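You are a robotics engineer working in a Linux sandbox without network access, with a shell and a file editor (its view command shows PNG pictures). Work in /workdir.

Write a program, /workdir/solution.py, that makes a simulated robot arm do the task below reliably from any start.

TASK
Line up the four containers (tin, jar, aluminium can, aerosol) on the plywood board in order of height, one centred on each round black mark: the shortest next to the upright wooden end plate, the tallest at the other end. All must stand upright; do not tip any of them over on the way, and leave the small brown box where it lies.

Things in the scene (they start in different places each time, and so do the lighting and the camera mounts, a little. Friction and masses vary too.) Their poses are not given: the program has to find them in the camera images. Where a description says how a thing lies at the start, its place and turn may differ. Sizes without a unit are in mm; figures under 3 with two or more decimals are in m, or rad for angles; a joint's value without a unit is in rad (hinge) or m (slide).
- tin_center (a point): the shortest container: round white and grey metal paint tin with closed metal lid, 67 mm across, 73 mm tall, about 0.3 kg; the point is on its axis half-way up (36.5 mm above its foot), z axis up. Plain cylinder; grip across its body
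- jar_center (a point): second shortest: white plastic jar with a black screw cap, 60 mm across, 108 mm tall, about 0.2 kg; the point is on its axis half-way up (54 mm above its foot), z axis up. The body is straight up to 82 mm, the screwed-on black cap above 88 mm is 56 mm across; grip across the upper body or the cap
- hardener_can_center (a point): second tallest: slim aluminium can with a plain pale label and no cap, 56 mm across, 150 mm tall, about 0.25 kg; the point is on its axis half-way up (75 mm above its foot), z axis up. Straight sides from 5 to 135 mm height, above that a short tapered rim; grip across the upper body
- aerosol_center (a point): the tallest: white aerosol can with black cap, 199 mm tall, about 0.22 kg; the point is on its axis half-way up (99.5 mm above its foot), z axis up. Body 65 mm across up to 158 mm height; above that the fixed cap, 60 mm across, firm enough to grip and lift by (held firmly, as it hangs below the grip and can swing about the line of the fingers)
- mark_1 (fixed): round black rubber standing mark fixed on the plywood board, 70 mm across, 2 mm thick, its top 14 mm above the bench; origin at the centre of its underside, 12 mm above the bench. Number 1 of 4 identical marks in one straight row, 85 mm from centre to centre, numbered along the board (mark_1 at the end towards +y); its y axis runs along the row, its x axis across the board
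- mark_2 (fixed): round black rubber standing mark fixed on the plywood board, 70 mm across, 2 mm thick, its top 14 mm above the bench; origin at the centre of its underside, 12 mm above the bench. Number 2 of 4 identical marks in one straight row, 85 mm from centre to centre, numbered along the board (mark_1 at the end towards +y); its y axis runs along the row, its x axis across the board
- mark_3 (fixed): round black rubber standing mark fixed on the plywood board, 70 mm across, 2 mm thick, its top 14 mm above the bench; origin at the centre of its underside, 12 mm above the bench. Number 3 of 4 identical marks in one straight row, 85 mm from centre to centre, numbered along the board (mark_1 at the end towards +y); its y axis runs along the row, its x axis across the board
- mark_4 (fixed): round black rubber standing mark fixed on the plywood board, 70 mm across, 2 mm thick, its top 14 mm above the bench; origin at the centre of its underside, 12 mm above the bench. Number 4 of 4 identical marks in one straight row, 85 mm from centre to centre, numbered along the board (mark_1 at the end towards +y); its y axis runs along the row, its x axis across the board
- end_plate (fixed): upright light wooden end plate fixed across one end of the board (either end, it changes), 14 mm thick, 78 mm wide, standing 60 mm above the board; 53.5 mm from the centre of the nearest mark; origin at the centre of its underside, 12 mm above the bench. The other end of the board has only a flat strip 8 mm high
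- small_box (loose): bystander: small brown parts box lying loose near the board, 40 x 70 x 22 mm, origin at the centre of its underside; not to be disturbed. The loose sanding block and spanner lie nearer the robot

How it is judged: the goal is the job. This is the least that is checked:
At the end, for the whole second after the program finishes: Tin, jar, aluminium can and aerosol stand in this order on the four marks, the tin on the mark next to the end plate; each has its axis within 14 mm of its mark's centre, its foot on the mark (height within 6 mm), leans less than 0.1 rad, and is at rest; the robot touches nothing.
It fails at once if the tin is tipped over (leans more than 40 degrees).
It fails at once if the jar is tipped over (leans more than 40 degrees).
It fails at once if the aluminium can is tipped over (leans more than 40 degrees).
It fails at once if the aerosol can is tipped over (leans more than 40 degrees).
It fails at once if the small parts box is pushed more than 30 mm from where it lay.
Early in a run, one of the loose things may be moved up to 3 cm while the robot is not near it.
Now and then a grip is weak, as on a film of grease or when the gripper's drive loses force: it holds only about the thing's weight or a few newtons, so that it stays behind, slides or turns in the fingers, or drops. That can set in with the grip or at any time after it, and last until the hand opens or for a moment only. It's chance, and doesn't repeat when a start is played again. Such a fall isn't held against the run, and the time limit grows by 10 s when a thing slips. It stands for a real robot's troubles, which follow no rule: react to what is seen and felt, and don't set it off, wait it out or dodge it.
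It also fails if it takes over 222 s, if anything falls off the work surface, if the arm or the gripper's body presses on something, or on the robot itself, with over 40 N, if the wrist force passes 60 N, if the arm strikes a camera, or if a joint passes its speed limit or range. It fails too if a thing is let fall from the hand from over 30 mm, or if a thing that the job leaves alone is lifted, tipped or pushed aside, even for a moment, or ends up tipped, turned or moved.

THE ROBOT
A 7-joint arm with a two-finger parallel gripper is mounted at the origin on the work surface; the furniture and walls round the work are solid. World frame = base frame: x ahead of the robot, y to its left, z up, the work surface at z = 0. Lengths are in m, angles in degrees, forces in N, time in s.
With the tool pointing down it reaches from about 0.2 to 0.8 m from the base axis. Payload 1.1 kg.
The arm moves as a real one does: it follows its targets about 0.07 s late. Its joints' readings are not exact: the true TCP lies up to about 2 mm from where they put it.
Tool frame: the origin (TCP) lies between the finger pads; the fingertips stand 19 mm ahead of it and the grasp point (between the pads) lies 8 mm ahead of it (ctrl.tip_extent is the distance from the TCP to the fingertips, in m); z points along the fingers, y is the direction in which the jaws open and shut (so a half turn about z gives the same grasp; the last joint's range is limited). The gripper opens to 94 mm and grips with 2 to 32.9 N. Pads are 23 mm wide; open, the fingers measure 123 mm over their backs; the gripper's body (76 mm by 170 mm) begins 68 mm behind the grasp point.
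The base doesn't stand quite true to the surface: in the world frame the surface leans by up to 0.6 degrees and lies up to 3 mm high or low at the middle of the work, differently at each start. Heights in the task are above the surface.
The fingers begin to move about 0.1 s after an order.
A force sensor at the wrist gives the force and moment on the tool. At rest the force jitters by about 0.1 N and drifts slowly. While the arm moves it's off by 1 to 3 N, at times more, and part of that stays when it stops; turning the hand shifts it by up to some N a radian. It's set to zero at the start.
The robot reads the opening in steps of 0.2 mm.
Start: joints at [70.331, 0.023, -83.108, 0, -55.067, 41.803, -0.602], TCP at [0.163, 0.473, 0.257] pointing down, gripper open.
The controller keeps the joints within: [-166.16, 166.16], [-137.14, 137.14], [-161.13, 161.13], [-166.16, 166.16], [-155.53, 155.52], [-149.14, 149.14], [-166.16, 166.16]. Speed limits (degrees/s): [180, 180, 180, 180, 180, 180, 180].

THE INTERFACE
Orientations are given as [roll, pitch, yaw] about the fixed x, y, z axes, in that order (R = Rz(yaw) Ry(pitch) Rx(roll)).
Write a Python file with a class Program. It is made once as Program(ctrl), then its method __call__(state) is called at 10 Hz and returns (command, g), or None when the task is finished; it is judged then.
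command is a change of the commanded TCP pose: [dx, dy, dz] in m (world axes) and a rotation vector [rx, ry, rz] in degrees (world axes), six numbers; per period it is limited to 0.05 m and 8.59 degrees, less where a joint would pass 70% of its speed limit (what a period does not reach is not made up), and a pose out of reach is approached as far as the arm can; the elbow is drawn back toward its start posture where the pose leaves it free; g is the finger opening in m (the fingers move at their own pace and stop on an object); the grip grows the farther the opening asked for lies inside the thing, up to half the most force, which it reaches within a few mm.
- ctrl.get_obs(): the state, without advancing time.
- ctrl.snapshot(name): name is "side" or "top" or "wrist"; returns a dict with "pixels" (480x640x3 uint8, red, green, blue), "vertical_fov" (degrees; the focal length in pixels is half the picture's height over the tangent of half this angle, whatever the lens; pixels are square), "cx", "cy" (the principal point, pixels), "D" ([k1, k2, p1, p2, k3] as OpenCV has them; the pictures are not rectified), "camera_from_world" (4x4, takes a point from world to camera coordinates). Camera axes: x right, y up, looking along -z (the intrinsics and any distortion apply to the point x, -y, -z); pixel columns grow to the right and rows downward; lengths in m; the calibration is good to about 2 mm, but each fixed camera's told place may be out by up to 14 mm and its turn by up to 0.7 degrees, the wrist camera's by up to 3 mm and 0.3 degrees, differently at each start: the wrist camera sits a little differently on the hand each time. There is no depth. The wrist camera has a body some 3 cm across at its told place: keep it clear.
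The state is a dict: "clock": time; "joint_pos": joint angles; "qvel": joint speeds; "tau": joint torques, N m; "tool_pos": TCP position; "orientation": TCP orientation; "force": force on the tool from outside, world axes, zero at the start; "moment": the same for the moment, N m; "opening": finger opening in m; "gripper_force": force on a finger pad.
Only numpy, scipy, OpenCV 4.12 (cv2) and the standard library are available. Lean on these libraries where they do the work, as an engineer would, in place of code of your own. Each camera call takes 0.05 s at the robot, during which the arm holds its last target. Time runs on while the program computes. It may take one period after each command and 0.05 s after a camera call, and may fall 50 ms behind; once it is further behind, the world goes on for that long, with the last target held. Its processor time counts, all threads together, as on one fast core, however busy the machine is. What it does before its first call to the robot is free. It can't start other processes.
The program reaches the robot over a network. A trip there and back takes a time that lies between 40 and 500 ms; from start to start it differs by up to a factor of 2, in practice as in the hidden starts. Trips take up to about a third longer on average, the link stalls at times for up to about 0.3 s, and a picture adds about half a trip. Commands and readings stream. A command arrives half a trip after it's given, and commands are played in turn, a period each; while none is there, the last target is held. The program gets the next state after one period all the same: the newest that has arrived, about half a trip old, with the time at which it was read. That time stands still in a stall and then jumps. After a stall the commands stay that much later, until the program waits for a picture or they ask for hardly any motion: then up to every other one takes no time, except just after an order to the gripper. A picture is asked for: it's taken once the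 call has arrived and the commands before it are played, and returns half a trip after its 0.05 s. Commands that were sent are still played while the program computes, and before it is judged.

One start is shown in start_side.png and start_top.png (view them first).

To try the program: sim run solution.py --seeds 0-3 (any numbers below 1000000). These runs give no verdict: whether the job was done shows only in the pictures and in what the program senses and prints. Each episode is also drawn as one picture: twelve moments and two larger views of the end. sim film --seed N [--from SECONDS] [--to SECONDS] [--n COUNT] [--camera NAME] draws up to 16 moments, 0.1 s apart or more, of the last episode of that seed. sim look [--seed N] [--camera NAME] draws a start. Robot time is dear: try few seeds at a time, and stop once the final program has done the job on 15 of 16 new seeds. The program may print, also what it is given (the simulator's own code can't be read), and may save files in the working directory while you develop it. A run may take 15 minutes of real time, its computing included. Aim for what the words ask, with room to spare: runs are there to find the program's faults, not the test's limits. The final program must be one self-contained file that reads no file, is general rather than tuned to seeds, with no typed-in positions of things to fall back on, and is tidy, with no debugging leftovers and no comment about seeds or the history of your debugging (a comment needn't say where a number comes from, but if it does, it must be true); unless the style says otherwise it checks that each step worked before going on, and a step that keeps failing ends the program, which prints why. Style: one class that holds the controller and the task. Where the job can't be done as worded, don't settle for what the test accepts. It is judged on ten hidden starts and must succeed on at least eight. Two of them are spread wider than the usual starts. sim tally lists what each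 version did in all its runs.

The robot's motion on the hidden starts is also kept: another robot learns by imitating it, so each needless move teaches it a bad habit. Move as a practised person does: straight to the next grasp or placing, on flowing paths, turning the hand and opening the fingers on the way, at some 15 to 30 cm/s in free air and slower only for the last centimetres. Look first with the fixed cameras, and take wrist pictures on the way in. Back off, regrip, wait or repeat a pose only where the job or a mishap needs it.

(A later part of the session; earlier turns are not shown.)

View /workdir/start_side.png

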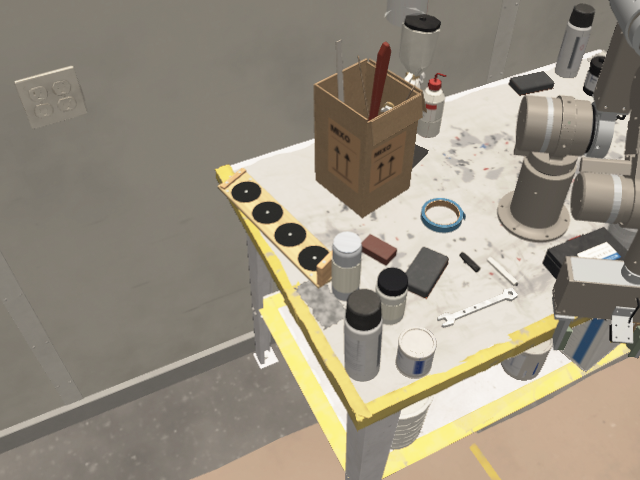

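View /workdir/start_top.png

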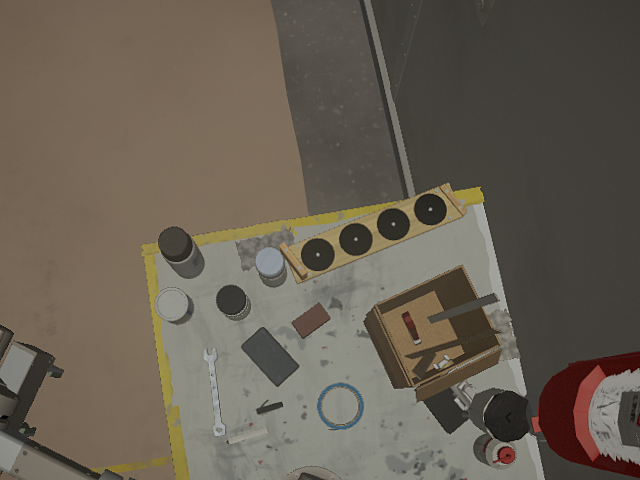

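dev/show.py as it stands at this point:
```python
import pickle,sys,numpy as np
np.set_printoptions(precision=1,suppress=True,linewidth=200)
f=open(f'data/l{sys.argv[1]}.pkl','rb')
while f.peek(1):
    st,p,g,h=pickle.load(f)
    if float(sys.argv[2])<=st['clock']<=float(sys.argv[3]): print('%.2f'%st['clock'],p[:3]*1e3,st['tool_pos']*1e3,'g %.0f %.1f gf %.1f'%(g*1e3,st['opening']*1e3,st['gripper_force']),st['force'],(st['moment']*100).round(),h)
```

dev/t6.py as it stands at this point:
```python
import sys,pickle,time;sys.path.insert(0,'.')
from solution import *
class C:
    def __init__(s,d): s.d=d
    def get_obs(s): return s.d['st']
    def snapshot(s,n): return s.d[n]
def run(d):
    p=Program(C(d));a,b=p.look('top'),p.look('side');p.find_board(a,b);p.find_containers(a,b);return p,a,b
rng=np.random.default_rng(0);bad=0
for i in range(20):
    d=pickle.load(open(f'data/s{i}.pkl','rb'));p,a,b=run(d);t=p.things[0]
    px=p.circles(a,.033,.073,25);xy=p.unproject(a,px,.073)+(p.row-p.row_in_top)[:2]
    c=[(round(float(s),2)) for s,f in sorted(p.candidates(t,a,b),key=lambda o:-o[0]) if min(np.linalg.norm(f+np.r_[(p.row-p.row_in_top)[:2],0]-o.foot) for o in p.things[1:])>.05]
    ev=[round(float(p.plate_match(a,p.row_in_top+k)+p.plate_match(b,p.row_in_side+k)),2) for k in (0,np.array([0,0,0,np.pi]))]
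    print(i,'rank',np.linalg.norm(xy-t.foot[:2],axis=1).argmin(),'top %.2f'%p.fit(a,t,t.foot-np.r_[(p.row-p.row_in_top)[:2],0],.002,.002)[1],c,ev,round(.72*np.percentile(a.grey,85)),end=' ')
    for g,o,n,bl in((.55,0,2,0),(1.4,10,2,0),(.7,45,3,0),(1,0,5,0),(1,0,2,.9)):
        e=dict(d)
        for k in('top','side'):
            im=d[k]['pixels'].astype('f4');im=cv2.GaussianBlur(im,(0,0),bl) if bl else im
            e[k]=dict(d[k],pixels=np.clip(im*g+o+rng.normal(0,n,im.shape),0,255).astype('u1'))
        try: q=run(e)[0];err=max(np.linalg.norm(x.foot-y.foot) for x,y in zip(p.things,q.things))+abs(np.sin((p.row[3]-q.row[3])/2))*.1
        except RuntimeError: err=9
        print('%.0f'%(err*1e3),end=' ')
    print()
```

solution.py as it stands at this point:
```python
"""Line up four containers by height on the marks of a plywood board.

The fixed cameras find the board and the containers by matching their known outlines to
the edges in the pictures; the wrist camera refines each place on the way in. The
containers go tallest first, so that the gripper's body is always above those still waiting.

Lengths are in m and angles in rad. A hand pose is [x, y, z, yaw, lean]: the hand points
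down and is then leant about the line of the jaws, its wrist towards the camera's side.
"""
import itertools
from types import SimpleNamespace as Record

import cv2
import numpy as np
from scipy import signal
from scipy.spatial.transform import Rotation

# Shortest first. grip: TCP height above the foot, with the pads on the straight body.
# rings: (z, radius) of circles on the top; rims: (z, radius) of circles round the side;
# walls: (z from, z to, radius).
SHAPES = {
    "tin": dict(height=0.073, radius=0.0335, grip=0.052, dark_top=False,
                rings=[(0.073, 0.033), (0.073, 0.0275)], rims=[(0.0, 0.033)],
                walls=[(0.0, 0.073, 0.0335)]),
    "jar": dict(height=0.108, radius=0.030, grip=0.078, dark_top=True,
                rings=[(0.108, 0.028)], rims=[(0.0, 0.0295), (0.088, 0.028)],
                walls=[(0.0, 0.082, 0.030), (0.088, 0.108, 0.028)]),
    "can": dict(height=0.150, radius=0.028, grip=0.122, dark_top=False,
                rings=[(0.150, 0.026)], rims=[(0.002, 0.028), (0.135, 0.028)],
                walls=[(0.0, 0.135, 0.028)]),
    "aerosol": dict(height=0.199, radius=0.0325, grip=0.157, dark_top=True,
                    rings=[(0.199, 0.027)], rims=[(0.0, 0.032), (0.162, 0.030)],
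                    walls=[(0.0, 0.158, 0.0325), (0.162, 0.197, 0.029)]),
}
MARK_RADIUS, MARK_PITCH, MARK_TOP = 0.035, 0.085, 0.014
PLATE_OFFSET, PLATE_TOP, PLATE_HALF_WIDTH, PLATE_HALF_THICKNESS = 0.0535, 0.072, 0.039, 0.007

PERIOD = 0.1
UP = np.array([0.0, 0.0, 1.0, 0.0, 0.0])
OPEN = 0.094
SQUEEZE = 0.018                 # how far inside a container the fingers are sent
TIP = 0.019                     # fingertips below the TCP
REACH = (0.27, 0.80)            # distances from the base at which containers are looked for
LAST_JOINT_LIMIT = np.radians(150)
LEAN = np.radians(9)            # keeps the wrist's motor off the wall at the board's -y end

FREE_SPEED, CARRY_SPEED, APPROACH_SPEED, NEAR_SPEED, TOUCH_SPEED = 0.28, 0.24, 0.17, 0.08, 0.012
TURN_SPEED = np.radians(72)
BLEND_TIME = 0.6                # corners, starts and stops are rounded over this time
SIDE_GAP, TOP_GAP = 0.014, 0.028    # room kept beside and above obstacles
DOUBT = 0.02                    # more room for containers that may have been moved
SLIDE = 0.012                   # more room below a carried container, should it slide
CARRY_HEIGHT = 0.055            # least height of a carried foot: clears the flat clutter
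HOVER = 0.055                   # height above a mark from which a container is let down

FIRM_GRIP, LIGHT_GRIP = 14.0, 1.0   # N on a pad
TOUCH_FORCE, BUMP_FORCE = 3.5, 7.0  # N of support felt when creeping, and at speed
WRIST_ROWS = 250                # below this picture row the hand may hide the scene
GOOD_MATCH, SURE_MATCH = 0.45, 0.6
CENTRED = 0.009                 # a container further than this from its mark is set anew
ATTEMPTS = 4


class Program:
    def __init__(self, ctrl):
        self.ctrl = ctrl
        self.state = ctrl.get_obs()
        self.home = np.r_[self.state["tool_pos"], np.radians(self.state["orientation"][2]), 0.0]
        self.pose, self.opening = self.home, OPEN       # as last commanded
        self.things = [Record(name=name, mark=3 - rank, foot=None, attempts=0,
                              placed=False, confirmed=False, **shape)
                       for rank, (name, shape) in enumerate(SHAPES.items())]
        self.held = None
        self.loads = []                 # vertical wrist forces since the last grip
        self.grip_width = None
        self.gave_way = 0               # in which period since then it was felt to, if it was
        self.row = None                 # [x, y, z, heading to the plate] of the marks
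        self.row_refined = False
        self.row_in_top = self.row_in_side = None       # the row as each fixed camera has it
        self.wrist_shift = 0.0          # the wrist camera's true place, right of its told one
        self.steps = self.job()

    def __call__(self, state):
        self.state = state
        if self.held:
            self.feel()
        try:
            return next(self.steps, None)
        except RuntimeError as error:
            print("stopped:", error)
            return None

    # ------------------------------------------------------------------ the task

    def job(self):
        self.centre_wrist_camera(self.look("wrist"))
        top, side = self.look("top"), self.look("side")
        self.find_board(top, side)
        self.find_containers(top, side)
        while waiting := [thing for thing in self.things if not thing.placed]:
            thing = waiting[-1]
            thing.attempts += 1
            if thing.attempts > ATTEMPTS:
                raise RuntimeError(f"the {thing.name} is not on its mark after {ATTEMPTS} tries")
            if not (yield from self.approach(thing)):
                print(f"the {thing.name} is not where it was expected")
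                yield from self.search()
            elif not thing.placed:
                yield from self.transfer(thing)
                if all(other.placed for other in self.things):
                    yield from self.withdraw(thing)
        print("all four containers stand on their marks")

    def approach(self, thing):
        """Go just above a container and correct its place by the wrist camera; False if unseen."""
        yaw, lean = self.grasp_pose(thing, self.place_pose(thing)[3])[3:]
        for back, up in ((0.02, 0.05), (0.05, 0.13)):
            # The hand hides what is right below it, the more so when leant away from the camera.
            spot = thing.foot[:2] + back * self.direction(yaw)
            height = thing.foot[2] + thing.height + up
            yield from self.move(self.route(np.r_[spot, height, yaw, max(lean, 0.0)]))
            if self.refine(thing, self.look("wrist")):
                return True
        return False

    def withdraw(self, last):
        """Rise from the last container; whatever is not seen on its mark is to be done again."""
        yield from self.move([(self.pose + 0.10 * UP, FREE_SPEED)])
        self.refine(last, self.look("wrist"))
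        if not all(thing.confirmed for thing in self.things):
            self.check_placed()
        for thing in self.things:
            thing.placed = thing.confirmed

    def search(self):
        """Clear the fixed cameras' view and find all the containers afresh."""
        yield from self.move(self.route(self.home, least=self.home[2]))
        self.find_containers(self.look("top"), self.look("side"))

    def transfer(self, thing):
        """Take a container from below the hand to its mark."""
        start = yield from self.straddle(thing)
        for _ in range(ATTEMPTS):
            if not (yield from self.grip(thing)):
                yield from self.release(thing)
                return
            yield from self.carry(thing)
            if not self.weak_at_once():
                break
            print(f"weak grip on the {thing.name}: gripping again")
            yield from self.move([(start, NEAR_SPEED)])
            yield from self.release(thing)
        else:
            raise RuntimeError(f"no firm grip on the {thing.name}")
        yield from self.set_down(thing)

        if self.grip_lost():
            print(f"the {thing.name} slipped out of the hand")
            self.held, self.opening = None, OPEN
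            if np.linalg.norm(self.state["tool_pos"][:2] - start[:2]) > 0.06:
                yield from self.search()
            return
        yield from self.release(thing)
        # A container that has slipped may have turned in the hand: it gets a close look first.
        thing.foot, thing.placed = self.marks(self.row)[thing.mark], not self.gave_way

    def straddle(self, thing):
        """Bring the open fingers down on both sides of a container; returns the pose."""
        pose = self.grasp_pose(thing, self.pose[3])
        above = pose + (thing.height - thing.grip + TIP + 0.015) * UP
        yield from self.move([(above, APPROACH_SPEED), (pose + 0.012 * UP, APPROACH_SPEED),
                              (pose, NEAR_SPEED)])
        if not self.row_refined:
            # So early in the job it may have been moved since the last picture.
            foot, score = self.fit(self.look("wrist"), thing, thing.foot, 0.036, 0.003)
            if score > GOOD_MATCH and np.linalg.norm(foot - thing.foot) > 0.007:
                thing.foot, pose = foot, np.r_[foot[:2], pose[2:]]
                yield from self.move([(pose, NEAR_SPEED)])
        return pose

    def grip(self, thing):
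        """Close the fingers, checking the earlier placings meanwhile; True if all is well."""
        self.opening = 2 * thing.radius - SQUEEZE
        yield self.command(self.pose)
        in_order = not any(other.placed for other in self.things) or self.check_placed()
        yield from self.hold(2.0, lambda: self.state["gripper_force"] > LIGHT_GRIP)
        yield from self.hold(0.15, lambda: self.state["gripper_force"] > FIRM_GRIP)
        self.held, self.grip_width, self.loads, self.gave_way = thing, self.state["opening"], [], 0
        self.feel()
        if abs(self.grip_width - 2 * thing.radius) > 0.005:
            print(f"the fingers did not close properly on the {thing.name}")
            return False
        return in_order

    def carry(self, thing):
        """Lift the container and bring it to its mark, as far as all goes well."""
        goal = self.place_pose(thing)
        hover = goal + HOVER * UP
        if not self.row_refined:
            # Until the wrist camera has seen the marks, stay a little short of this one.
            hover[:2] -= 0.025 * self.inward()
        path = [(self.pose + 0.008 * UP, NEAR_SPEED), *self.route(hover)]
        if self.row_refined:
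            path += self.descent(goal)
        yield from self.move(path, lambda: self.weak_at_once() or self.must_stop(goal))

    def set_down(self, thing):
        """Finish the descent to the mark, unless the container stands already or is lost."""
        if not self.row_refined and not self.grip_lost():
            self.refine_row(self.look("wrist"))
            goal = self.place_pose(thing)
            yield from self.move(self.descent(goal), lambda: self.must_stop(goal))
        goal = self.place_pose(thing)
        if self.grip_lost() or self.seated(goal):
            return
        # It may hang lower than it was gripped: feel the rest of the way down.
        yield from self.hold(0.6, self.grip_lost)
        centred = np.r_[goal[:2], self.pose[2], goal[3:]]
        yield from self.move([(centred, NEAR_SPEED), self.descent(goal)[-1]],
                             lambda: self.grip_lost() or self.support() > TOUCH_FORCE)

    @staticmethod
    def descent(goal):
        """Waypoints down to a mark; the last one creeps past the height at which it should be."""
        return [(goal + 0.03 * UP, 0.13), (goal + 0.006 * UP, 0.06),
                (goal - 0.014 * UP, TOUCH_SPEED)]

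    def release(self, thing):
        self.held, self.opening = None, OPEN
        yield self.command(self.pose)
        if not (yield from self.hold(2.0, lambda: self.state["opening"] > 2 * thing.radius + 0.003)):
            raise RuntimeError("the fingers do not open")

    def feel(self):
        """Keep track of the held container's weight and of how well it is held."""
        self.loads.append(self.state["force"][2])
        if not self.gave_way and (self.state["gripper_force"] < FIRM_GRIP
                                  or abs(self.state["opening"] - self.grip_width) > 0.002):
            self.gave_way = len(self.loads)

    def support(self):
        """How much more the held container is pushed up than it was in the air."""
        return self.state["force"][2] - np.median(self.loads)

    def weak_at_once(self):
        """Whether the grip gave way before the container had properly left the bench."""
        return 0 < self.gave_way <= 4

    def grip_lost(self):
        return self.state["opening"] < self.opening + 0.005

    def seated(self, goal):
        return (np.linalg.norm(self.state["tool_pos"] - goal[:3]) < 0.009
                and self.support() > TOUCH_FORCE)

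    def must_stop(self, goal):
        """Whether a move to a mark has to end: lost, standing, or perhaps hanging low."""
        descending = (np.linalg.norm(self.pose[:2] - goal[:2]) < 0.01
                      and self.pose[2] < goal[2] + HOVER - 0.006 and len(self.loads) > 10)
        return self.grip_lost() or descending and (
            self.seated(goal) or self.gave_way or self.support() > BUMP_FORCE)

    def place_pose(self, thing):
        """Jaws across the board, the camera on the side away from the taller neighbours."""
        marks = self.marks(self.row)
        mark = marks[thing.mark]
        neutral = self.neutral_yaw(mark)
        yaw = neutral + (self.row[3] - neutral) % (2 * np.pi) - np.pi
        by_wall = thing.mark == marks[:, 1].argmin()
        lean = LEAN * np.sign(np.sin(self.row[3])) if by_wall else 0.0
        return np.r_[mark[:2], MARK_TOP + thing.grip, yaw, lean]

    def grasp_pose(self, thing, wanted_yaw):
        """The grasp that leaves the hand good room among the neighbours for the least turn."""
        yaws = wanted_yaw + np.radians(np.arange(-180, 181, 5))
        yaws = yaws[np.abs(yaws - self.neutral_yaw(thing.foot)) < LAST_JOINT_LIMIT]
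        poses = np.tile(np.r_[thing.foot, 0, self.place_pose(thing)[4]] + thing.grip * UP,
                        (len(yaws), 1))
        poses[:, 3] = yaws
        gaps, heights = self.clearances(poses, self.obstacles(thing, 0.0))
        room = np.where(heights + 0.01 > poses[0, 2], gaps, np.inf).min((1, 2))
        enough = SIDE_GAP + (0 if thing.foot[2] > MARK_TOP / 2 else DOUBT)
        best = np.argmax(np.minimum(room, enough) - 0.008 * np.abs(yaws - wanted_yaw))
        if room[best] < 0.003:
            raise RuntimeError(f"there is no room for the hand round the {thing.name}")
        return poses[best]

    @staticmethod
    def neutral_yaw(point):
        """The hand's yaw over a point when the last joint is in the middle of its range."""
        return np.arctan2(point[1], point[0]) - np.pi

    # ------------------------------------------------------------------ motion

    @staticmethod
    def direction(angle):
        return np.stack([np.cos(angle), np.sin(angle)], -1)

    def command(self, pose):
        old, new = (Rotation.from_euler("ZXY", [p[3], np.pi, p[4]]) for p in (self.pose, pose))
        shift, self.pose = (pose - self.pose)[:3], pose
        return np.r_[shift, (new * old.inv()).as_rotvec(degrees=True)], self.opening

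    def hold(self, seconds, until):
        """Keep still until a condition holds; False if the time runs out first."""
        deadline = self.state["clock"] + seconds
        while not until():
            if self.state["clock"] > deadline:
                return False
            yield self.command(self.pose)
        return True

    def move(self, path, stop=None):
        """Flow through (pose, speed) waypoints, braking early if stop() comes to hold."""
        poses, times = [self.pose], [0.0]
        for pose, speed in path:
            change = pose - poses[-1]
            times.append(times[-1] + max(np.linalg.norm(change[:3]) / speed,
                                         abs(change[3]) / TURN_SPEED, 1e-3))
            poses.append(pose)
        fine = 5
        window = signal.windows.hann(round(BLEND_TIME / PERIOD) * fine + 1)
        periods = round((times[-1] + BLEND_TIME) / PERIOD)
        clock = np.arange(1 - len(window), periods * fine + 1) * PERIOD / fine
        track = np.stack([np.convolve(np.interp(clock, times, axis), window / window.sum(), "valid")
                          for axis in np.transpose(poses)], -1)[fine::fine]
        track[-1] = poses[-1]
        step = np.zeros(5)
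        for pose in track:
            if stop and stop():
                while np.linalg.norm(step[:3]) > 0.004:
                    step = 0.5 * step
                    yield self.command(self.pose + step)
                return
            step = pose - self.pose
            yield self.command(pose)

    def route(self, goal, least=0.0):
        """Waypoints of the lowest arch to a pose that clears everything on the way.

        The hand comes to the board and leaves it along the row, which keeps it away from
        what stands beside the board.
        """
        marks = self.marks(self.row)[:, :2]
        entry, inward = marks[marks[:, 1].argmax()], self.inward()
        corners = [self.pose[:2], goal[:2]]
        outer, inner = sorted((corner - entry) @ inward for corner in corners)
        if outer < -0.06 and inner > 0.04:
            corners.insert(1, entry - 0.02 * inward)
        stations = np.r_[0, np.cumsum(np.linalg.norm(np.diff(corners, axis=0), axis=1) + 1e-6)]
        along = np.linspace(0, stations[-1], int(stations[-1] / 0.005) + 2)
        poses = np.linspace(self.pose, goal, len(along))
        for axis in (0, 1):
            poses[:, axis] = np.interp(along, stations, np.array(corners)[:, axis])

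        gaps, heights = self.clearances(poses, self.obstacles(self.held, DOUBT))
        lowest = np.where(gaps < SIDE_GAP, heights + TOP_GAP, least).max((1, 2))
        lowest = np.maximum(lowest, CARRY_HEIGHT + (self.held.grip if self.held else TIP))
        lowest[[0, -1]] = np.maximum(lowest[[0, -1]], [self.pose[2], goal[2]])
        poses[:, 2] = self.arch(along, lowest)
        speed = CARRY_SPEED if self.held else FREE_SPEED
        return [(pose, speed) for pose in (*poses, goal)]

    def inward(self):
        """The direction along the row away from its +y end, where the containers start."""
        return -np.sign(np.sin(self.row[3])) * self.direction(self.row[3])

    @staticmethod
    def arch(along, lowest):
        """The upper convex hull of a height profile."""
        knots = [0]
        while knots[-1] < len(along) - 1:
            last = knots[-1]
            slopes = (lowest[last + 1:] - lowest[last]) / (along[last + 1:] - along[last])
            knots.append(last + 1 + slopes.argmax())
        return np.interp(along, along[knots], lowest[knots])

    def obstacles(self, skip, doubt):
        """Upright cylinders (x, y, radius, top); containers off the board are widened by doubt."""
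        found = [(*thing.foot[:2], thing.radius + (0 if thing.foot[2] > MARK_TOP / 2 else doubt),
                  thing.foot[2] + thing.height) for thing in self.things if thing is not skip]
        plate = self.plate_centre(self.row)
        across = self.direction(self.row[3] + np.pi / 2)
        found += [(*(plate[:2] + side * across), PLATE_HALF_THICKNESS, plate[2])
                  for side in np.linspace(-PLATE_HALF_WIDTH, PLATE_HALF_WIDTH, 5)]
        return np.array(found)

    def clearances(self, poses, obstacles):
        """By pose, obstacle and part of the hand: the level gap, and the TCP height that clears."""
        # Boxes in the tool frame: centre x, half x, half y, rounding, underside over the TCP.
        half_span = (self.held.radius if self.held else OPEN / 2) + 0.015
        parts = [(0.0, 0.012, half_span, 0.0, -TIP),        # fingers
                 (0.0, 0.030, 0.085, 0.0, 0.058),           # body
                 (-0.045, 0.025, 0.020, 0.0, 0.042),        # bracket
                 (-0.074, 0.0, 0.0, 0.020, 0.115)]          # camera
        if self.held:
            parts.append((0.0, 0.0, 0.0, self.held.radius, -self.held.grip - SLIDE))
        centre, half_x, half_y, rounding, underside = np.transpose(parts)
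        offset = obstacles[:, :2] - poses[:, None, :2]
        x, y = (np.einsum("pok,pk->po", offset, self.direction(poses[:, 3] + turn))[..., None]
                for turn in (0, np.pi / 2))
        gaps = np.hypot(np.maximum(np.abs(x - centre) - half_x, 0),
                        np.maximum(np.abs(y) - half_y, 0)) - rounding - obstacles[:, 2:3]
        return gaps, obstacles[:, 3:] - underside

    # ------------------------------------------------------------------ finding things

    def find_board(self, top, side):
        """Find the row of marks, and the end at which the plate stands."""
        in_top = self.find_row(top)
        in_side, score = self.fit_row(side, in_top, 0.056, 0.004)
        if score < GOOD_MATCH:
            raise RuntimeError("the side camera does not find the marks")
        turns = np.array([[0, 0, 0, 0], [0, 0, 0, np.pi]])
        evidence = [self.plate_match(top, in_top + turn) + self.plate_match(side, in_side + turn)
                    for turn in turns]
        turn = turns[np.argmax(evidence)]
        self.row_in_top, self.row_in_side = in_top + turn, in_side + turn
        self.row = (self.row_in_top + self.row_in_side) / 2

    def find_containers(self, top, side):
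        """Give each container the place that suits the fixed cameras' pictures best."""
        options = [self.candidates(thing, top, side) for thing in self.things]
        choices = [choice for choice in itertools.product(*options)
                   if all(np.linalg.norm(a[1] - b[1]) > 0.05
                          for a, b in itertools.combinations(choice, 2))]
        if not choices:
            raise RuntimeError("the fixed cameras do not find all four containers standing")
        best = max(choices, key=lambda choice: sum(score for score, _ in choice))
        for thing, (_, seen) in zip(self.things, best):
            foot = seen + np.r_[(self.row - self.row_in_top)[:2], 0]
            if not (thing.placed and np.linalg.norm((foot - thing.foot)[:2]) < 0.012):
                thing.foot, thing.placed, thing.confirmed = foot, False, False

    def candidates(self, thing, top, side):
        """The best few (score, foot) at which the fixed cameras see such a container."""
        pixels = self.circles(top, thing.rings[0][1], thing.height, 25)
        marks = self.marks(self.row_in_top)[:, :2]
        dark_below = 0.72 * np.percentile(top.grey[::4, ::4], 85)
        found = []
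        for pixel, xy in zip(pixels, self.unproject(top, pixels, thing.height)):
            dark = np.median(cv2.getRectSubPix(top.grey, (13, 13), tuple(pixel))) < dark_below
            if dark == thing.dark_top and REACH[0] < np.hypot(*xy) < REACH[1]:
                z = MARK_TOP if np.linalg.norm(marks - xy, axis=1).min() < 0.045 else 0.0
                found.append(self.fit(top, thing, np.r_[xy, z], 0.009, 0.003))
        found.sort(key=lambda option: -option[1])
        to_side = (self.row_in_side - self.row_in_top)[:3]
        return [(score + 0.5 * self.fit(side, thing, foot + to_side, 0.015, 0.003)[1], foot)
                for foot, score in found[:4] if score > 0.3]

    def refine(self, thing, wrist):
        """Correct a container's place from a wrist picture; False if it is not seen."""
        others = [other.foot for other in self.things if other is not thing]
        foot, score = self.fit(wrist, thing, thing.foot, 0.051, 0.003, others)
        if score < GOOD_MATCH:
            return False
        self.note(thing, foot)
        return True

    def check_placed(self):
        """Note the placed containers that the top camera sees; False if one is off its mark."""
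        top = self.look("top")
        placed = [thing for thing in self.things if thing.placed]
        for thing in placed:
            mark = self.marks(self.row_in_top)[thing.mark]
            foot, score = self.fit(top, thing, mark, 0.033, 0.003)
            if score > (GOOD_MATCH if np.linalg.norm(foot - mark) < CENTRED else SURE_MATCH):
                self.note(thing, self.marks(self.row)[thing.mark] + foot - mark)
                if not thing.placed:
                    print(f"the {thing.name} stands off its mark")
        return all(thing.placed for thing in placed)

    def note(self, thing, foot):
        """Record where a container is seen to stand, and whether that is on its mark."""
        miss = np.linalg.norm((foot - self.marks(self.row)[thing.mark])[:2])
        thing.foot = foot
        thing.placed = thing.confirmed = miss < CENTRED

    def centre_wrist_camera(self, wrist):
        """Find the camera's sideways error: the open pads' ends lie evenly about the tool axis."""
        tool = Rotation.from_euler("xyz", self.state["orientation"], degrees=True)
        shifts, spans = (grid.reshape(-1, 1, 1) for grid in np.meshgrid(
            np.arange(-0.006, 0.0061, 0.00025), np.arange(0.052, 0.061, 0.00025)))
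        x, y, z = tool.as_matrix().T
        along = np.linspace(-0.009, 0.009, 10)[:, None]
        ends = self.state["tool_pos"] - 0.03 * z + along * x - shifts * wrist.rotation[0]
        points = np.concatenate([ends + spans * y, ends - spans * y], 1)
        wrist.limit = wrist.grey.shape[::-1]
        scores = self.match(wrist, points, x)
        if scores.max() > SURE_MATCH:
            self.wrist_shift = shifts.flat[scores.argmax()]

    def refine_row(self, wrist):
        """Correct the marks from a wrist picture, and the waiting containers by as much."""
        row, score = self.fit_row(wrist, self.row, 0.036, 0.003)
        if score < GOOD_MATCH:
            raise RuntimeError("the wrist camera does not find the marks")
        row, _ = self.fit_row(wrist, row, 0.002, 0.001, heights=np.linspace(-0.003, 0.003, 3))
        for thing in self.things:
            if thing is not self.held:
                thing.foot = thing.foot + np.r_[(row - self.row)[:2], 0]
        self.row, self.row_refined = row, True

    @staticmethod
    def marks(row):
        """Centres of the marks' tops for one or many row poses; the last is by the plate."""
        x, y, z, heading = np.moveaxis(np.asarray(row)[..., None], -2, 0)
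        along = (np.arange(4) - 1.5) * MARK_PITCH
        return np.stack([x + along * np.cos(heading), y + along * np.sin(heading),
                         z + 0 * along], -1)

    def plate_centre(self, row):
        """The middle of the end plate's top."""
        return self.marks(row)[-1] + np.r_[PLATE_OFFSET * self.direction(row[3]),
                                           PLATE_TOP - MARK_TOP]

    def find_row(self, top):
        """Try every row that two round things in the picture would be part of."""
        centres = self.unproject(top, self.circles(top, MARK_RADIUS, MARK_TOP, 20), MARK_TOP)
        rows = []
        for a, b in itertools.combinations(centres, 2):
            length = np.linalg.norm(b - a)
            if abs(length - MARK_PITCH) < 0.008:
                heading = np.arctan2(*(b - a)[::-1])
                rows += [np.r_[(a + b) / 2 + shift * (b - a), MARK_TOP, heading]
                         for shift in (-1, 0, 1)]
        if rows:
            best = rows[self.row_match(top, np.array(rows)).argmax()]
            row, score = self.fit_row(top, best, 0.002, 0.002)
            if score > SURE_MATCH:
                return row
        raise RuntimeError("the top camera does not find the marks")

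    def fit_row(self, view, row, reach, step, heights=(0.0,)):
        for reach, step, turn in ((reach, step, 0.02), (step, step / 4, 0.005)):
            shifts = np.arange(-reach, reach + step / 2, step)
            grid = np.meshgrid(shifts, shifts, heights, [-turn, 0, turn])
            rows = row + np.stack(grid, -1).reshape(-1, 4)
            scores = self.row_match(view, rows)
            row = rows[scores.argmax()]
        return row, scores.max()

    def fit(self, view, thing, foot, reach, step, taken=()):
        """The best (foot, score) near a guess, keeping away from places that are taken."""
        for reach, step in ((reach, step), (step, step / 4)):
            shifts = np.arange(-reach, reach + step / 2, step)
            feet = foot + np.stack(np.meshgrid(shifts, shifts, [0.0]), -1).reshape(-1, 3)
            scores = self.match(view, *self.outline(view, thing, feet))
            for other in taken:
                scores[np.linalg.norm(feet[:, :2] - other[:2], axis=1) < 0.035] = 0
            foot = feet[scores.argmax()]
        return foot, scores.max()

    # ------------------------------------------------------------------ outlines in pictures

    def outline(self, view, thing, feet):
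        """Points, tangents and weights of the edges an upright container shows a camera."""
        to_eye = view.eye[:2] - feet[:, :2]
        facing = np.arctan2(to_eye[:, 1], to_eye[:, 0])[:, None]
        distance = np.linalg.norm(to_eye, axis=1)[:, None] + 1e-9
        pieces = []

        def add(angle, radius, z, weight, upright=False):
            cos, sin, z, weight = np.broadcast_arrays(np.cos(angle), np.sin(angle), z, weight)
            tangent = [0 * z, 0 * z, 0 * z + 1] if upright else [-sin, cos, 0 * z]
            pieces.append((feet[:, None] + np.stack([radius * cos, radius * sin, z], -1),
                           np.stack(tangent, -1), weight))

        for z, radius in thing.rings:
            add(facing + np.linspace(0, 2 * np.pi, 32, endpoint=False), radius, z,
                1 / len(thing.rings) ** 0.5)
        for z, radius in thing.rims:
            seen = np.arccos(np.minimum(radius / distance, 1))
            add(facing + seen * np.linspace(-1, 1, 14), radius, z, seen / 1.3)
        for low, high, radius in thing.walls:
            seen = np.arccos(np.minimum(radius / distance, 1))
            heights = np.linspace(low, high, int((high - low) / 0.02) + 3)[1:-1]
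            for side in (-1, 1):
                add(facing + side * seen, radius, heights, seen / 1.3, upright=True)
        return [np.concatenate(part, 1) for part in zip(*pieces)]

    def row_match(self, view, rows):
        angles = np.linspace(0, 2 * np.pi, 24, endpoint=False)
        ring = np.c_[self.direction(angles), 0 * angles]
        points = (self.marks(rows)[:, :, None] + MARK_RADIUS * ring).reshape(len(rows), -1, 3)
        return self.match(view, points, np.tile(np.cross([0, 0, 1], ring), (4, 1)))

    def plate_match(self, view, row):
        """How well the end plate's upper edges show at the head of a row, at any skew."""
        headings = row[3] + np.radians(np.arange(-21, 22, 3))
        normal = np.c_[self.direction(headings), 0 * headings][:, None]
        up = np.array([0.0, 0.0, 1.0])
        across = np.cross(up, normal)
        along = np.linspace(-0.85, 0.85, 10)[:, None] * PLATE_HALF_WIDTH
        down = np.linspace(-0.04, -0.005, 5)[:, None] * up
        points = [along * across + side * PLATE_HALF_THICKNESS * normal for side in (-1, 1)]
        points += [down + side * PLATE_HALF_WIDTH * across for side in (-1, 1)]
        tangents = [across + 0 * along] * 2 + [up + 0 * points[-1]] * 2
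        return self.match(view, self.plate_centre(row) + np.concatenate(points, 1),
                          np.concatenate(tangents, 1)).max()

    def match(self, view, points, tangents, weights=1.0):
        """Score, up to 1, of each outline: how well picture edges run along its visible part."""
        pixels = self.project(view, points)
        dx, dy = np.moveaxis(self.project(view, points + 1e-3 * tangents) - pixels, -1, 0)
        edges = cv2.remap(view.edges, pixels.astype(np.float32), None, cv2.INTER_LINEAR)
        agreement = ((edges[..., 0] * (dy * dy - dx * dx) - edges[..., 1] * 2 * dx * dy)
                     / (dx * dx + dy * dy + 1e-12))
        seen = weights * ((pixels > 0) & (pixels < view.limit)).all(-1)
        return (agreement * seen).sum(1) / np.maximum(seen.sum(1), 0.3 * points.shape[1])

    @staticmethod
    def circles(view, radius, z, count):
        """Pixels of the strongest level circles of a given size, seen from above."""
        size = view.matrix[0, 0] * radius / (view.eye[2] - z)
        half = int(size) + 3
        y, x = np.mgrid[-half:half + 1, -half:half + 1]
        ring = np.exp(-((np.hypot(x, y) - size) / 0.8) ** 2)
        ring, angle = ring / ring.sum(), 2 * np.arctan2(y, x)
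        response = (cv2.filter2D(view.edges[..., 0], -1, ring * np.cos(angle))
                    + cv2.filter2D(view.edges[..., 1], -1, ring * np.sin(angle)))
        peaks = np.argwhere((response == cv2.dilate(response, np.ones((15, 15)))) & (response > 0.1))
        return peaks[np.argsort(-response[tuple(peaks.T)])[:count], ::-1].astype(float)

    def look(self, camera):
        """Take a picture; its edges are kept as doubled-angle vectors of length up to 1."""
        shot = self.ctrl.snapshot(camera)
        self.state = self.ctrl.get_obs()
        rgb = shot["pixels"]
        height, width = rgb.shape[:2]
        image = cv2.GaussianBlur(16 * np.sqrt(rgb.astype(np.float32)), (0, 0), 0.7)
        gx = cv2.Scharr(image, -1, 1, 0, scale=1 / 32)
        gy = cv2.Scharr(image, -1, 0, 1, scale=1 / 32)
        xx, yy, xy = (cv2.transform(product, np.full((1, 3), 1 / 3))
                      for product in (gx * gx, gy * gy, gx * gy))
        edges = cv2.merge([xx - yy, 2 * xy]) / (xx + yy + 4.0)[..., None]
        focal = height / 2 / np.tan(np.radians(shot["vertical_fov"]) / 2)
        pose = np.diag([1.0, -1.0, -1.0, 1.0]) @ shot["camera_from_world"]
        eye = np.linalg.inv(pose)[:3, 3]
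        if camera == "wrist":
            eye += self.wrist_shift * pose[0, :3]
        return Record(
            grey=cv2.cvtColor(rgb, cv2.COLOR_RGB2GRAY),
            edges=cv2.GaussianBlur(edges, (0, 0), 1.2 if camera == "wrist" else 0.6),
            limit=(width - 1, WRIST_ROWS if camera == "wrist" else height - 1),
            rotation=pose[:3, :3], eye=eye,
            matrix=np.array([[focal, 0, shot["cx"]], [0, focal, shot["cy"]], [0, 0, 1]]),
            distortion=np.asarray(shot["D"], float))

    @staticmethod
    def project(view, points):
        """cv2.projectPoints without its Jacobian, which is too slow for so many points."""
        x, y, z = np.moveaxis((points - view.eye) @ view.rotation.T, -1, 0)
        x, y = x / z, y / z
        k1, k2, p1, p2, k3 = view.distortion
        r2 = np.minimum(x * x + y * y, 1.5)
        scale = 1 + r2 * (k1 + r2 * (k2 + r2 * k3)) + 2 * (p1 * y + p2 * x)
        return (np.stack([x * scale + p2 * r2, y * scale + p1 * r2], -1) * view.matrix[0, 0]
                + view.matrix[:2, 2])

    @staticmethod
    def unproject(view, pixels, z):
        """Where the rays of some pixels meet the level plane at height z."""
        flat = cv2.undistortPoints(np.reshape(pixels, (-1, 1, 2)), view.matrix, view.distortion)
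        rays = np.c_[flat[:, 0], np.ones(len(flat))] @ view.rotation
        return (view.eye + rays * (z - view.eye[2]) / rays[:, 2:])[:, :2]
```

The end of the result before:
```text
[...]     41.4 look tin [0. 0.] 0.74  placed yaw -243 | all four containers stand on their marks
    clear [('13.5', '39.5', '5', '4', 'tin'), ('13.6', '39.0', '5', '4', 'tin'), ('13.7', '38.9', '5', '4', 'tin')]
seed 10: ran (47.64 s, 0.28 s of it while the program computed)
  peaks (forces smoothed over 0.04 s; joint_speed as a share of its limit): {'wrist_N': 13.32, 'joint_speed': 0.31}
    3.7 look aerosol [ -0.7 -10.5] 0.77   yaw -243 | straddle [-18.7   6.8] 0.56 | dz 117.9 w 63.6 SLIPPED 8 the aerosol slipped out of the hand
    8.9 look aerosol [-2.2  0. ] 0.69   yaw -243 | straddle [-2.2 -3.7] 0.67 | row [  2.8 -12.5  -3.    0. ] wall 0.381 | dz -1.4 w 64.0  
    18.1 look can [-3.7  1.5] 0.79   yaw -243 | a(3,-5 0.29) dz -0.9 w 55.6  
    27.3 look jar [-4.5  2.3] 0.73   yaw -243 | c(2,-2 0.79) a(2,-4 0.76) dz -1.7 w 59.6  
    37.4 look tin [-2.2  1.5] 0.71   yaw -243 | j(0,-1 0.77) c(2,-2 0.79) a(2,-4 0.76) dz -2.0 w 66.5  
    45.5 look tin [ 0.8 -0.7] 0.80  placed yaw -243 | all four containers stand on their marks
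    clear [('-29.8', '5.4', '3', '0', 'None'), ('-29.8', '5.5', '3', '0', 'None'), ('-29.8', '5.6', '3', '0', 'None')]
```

```bash
cd /workdir; python3 dev/show.py 10 5.2 8; cat > dev/t7.py <<'E'
exec(open('dev/t6.py').read().split('rng=')[0])
rng=np.random.default_rng(1)
for i in (5,9,11,6):
  d=pickle.load(open(f'data/s{i}.pkl','rb'))
  for k in range(3):
    e=dict(d)
    for k in('top','side'): e[k]=dict(d[k],pixels=np.clip(d[k]['pixels']*.7+45+rng.normal(0,3,(480,640,3)),0,255).astype('u1'))
    p,a,b=run(e);print(i,[(round(float(s),2),f[:2].round(2).tolist()) for s,f in p.candidates(p.things[0],a,b)])
E
python3 dev/t7.py
```

```text
5.39 [358.2 251.6 157. ] [359.6 251.4 158.1] g 94 94.0 gf 0.0 [ 0.4  0.2 -0.2] [2. 1. 1.] None
5.49 [355.6 252.5 157. ] [359.6 251.4 158.1] g 94 94.0 gf 0.0 [ 0.3  0.2 -0. ] [2. 2. 1.] None
5.59 [350.9 254.2 157. ] [359.6 251.4 158. ] g 94 94.0 gf 0.0 [0.3 0.2 0.1] [1. 1. 0.] None
5.69 [345.7 256.1 157. ] [359.2 251.1 157.5] g 94 94.0 gf 0.0 [0.3 0.2 0.3] [2. 0. 1.] None
5.79 [342.  257.4 157. ] [357.3 251.3 155.5] g 94 94.0 gf 0.0 [ 0.4 -0.3 -0.6] [ 1. -2.  0.] None
5.89 [340.5 258.  157. ] [353.1 253.6 154.7] g 94 94.0 gf 0.0 [ 1.   0.7 -0.6] [3. 0. 1.] None
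5.99 [340.2 258.1 157. ] [347.2 255.9 155.8] g 94 94.0 gf 0.0 [-0.2  1.   0.4] [1. 4. 0.] None
6.09 [340.2 258.1 157. ] [342.9 257.7 156.9] g 47 94.0 gf 0.0 [ 0.2  0.2 -0.1] [2. 4. 1.] None
6.19 [340.2 258.1 157. ] [340.9 258.6 157.5] g 47 94.0 gf 0.0 [ 0.1 -0.4 -0.3] [ 3.  3. -0.] None
6.29 [340.2 258.1 157. ] [340.5 258.7 157.7] g 47 94.0 gf 0.0 [ 0.3  0.1 -0.2] [2. 2. 2.] None
6.39 [340.2 258.1 157. ] [340.4 258.7 157.7] g 47 88.3 gf 0.0 [ 0.4  0.3 -0.1] [1. 1. 2.] None
6.49 [340.2 258.1 157. ] [340.6 258.8 157.8] g 47 70.3 gf 0.5 [2.2 1.5 0.8] [ 19. -26.   2.] None
6.59 [340.2 258.1 157.1] [340.3 258.6 157.7] g 47 63.6 gf 16.4 [ 0.4  0.4 -0.2] [-1.  8.  1.] aerosol
6.69 [340.2 258.1 157.9] [340.3 258.6 157.7] g 47 63.6 gf 16.4 [ 0.5  0.2 -0.6] [-2.  9.  1.] aerosol
6.79 [340.2 258.1 162.2] [340.3 258.6 157.8] g 47 63.6 gf 16.4 [ 0.3  0.1 -0.7] [-3. 12.  2.] aerosol
6.88 [340.3 258.  172.9] [340.3 258.6 157.8] g 47 63.6 gf 16.4 [ 0.2  0.2 -1. ] [-4. 15.  1.] aerosol
6.99 [340.9 257.  190.4] [340.  258.4 158.1] g 47 63.6 gf 16.4 [ 0.5  0.5 -1.2] [1. 7. 1.] aerosol
7.09 [343.1 253.8 211.9] [338.2 257.  159.4] g 47 63.6 gf 16.4 [ 0.2  0.4 -3.3] [ 5. -2.  1.] aerosol
7.19 [347.2 247.6 233.9] [337.1 256.2 168.9] g 47 62.8 gf 16.3 [ 0.3 -0.7 -3.7] [3. 3. 2.] aerosol
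7.29 [352.8 239.3 255.5] [338.6 257.3 188.3] g 47 57.6 gf 16.4 [ 0.2 -1.7 -1.1] [-6.  8. -0.] aerosol
7.39 [358.9 230.2 276.8] [340.3 256.5 210.7] g 47 54.8 gf 16.4 [-0.2  1.   0.1] [ 3. 10. -1.] aerosol
7.49 [362.  225.6 287.5] [344.2 251.5 233.2] g 47 48.5 gf 0.0 [-0.1  0.9  0.8] [4. 1. 0.] aerosol
7.59 [363.5 223.3 292.8] [349.7 243.6 255. ] g 47 47.1 gf 0.0 [0.3 1.2 0.7] [2. 2. 2.] aerosol
7.69 [364.3 222.2 295.5] [355.9 235.1 275.9] g 47 46.9 gf 0.0 [ 1.6 -1.7  1.5] [-1.  1. -0.] aerosol
7.79 [364.2 222.3 295.4] [360.2 229.6 288.9] g 94 46.9 gf 0.0 [ 0.5 -0.   0.8] [0. 2. 3.] None
7.89 [363.  224.2 293.8] [362.1 225.8 294.8] g 94 46.9 gf 0.0 [-0.2 -0.2 -0.2] [ 0.  0. -0.] None
7.99 [359.1 230.7 288.2] [363.3 223.7 297.6] g 94 46.9 gf 0.0 [ 0.6 -0.8  0.5] [-1.  1.  1.] None
5 [(0.63, [0.39, 0.32]), (0.57, [0.13, -0.34]), (0.52, [0.43, 0.13]), (0.36, [0.23, 0.6])]
5 [(0.62, [0.39, 0.32]), (0.57, [0.13, -0.34]), (0.53, [0.43, 0.13]), (0.36, [0.23, 0.6])]
5 [(0.63, [0.39, 0.32]), (0.57, [0.13, -0.34]), (0.52, [0.43, 0.13]), (0.36, [0.23, 0.6])]
9 [(0.59, [0.42, 0.13]), (0.42, [0.42, 0.23]), (0.41, [0.42, 0.23]), (0.34, [0.24, 0.6])]
9 [(0.59, [0.42, 0.13]), (0.42, [0.42, 0.23]), (0.35, [0.24, 0.6])]
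9 [(0.59, [0.42, 0.13]), (0.42, [0.42, 0.23]), (0.41, [0.42, 0.23]), (0.35, [0.24, 0.6])]
11 [(0.59, [0.36, 0.2]), (0.52, [0.47, 0.22])]
11 [(0.59, [0.36, 0.2]), (0.51, [0.47, 0.21]), (0.39, [0.28, -0.21])]
11 [(0.59, [0.36, 0.2]), (0.51, [0.47, 0.22]), (0.4, [0.28, -0.22])]
6 [(0.72, [0.39, 0.13]), (0.53, [0.52, 0.15]), (0.34, [0.21, 0.59])]
6 [(0.71, [0.39, 0.13]), (0.54, [0.52, 0.15]), (0.34, [0.21, 0.6])]
6 [(0.73, [0.39, 0.13]), (0.53, [0.51, 0.15]), (0.35, [0.21, 0.6])]
```

```bash
cd /workdir; python3 - <<'E'
s=open('solution.py').read()
def rep(a,b):
    global s
    assert s.count(a)==1,(s.count(a),a)
    s=s.replace(a,b)
rep('''            dark = np.median(cv2.getRectSubPix(top.grey, (13, 13), tuple(pixel))) < dark_below
            if dark == thing.dark_top and REACH[0] < np.hypot(*xy) < REACH[1]:
''','''            patch = cv2.getRectSubPix(top.rgb, (15, 15), tuple(pixel))
            dark, colourless = np.median(patch) < dark_below, np.ptp(patch, axis=2).mean() < 35
            if colourless and dark == thing.dark_top and REACH[0] < np.hypot(*xy) < REACH[1]:
''')
rep('top.grey[::4, ::4]','top.rgb[::4, ::4, 1]')
rep('wrist.grey.shape[::-1]','wrist.rgb.shape[1::-1]')
rep('grey=cv2.cvtColor(rgb, cv2.COLOR_RGB2GRAY),','rgb=rgb,')
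open('solution.py','w').write(s)
E
sed -i 's/a.grey/a.rgb[...,1]/' dev/t6.py; python3 dev/t6.py | awk '{print $1, $(NF-4),$(NF-3),$(NF-2),$(NF-1),$NF}' | tr '\n' ';'; cat > dev/t8.py <<'E'
exec(open('dev/t6.py').read().split('rng=')[0])
m=[]
for i in range(20):
  p,a,b=run(pickle.load(open(f'data/s{i}.pkl','rb')))
  f=lambda u:round(float(np.ptp(cv2.getRectSubPix(a.rgb,(15,15),tuple(u)),axis=2).mean()))
  px=p.circles(a,.033,.073,25);xy=p.unproject(a,px,.073);k=np.linalg.norm(xy-[.13,-.34],axis=1)
  m.append((max(f(p.project(a,t.foot-np.r_[(p.row-p.row_in_top)[:2],-t.height])) for t in p.things),f(px[k.argmin()]) if k.min()<.03 else None))
print(m)
E
python3 dev/t8.py
cat solution.py dev/tail.py > dev/inj.py; cat >> dev/inj.py <<'E'
_L=Program
class Program(_L):
    def place_pose(s,t):
        p=super().place_pose(t)
        if t.name in('can','tin'): p=p-.022*UP
        return p
    def carry(s,t):
        if t.name=='jar' and t.attempts==1:
            # put it down elsewhere and let the program believe it fell out
            a=s.pose; b=np.r_[.33,.2,a[2]+.006,a[3:]]
            yield from s.move([*s.route(b+.04*UP),(b,.08)]); s.opening=OPEN
            for _ in range(6): yield s.command(s.pose)
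            yield from s.move([(b+.1*UP,.2)]); s.opening=2*t.radius-SQUEEZE
            for _ in range(10): yield s.command(s.pose)
            return
        yield from super().carry(t)
E
sim run dev/inj.py --seeds 12; mv data/stream.pkl data/l912.pkl; mv data/last.pkl data/r912.pkl
```

```text
0 1 1 3 1 4;1 0 1 1 2 1;2 1 1 1 1 2;3 1 0 1 1 2;4 1 0 1 1 0;5 558 0 557 1 3;6 1 0 2 2 4;7 0 1 1 1 2;8 1 1 1 1 1;9 0 1 544 1 5;10 1 0 1 1 1;11 0 0 0 1 1;12 1 1 1 1 1;13 1 1 1 1 1;14 1 1 1 1 1;15 0 0 1 0 1;16 1 1 1 1 2;17 1 0 2 1 3;18 1 1 1 1 1;19 1 0 1 0 2;[(8, 46), (13, 50), (6, 46), (7, 13), (5, 36), (13, 39), (6, 34), (6, 14), (16, 25), (3, 41), (11, 45), (7, 45), (7, 40), (7, 35), (13, 45), (6, 35), (7, 15), (15, 38), (12, 49), (11, 45)]
seed 12: ran (60.1 s, 0.45 s of it while the program computed)
  peaks (forces smoothed over 0.04 s; joint_speed as a share of its limit): {'wrist_N': 37.45, 'joint_speed': 0.36}
  printed:
    
    3.5 look aerosol [-3.7  0.8] 0.69   yaw -188 | straddle [ 3.8 -3.7] 0.71 | row [-1.  -4.7  0.   0. ] wall 0.346 | dz 2.1 w 64.0  
    12.6 look can [-3.  3.] 0.71   yaw -243 | a(-5,-5 0.71) dz 17.3 w 55.2  
    21.9 look jar [17.3 11.3] 0.68   yaw -288 | c(1,-4 0.77) a(-3,-5 0.81) dz 92.7 w 59.4 SLIPPED 24 the jar slipped out of the hand
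    
    35.5 look jar [-3.  0.] 0.73   yaw -243 | c(1,-4 0.77) a(-4,-5 0.79) dz 3.7 w 59.2  
    45.2 look tin [-3.   5.3] 0.78   yaw -243 | j(-1,-0 0.74) c(1,-4 0.77) a(-4,-5 0.79) dz 122.0 w 66.5 SLIPPED 9 the tin slipped out of the hand
    
    49.4 look tin [-12.7  17.3] 0.75   yaw -243 | j(-1,-0 0.74) c(1,-4 0.77) a(-5,-5 0.79) dz 19.9 w 65.9  
    57.8 look tin [0.  0.8] 0.72  placed yaw -243 | all four containers stand on their marks
    clear [('11.1', '55.7', '5', '4', 'tin'), ('11.1', '55.8', '5', '4', 'tin'), ('11.1', '56.0', '5', '4', 'tin')]
seed 12 drawn, picture: /workdir/pics/film_60_12.png
1 run
```

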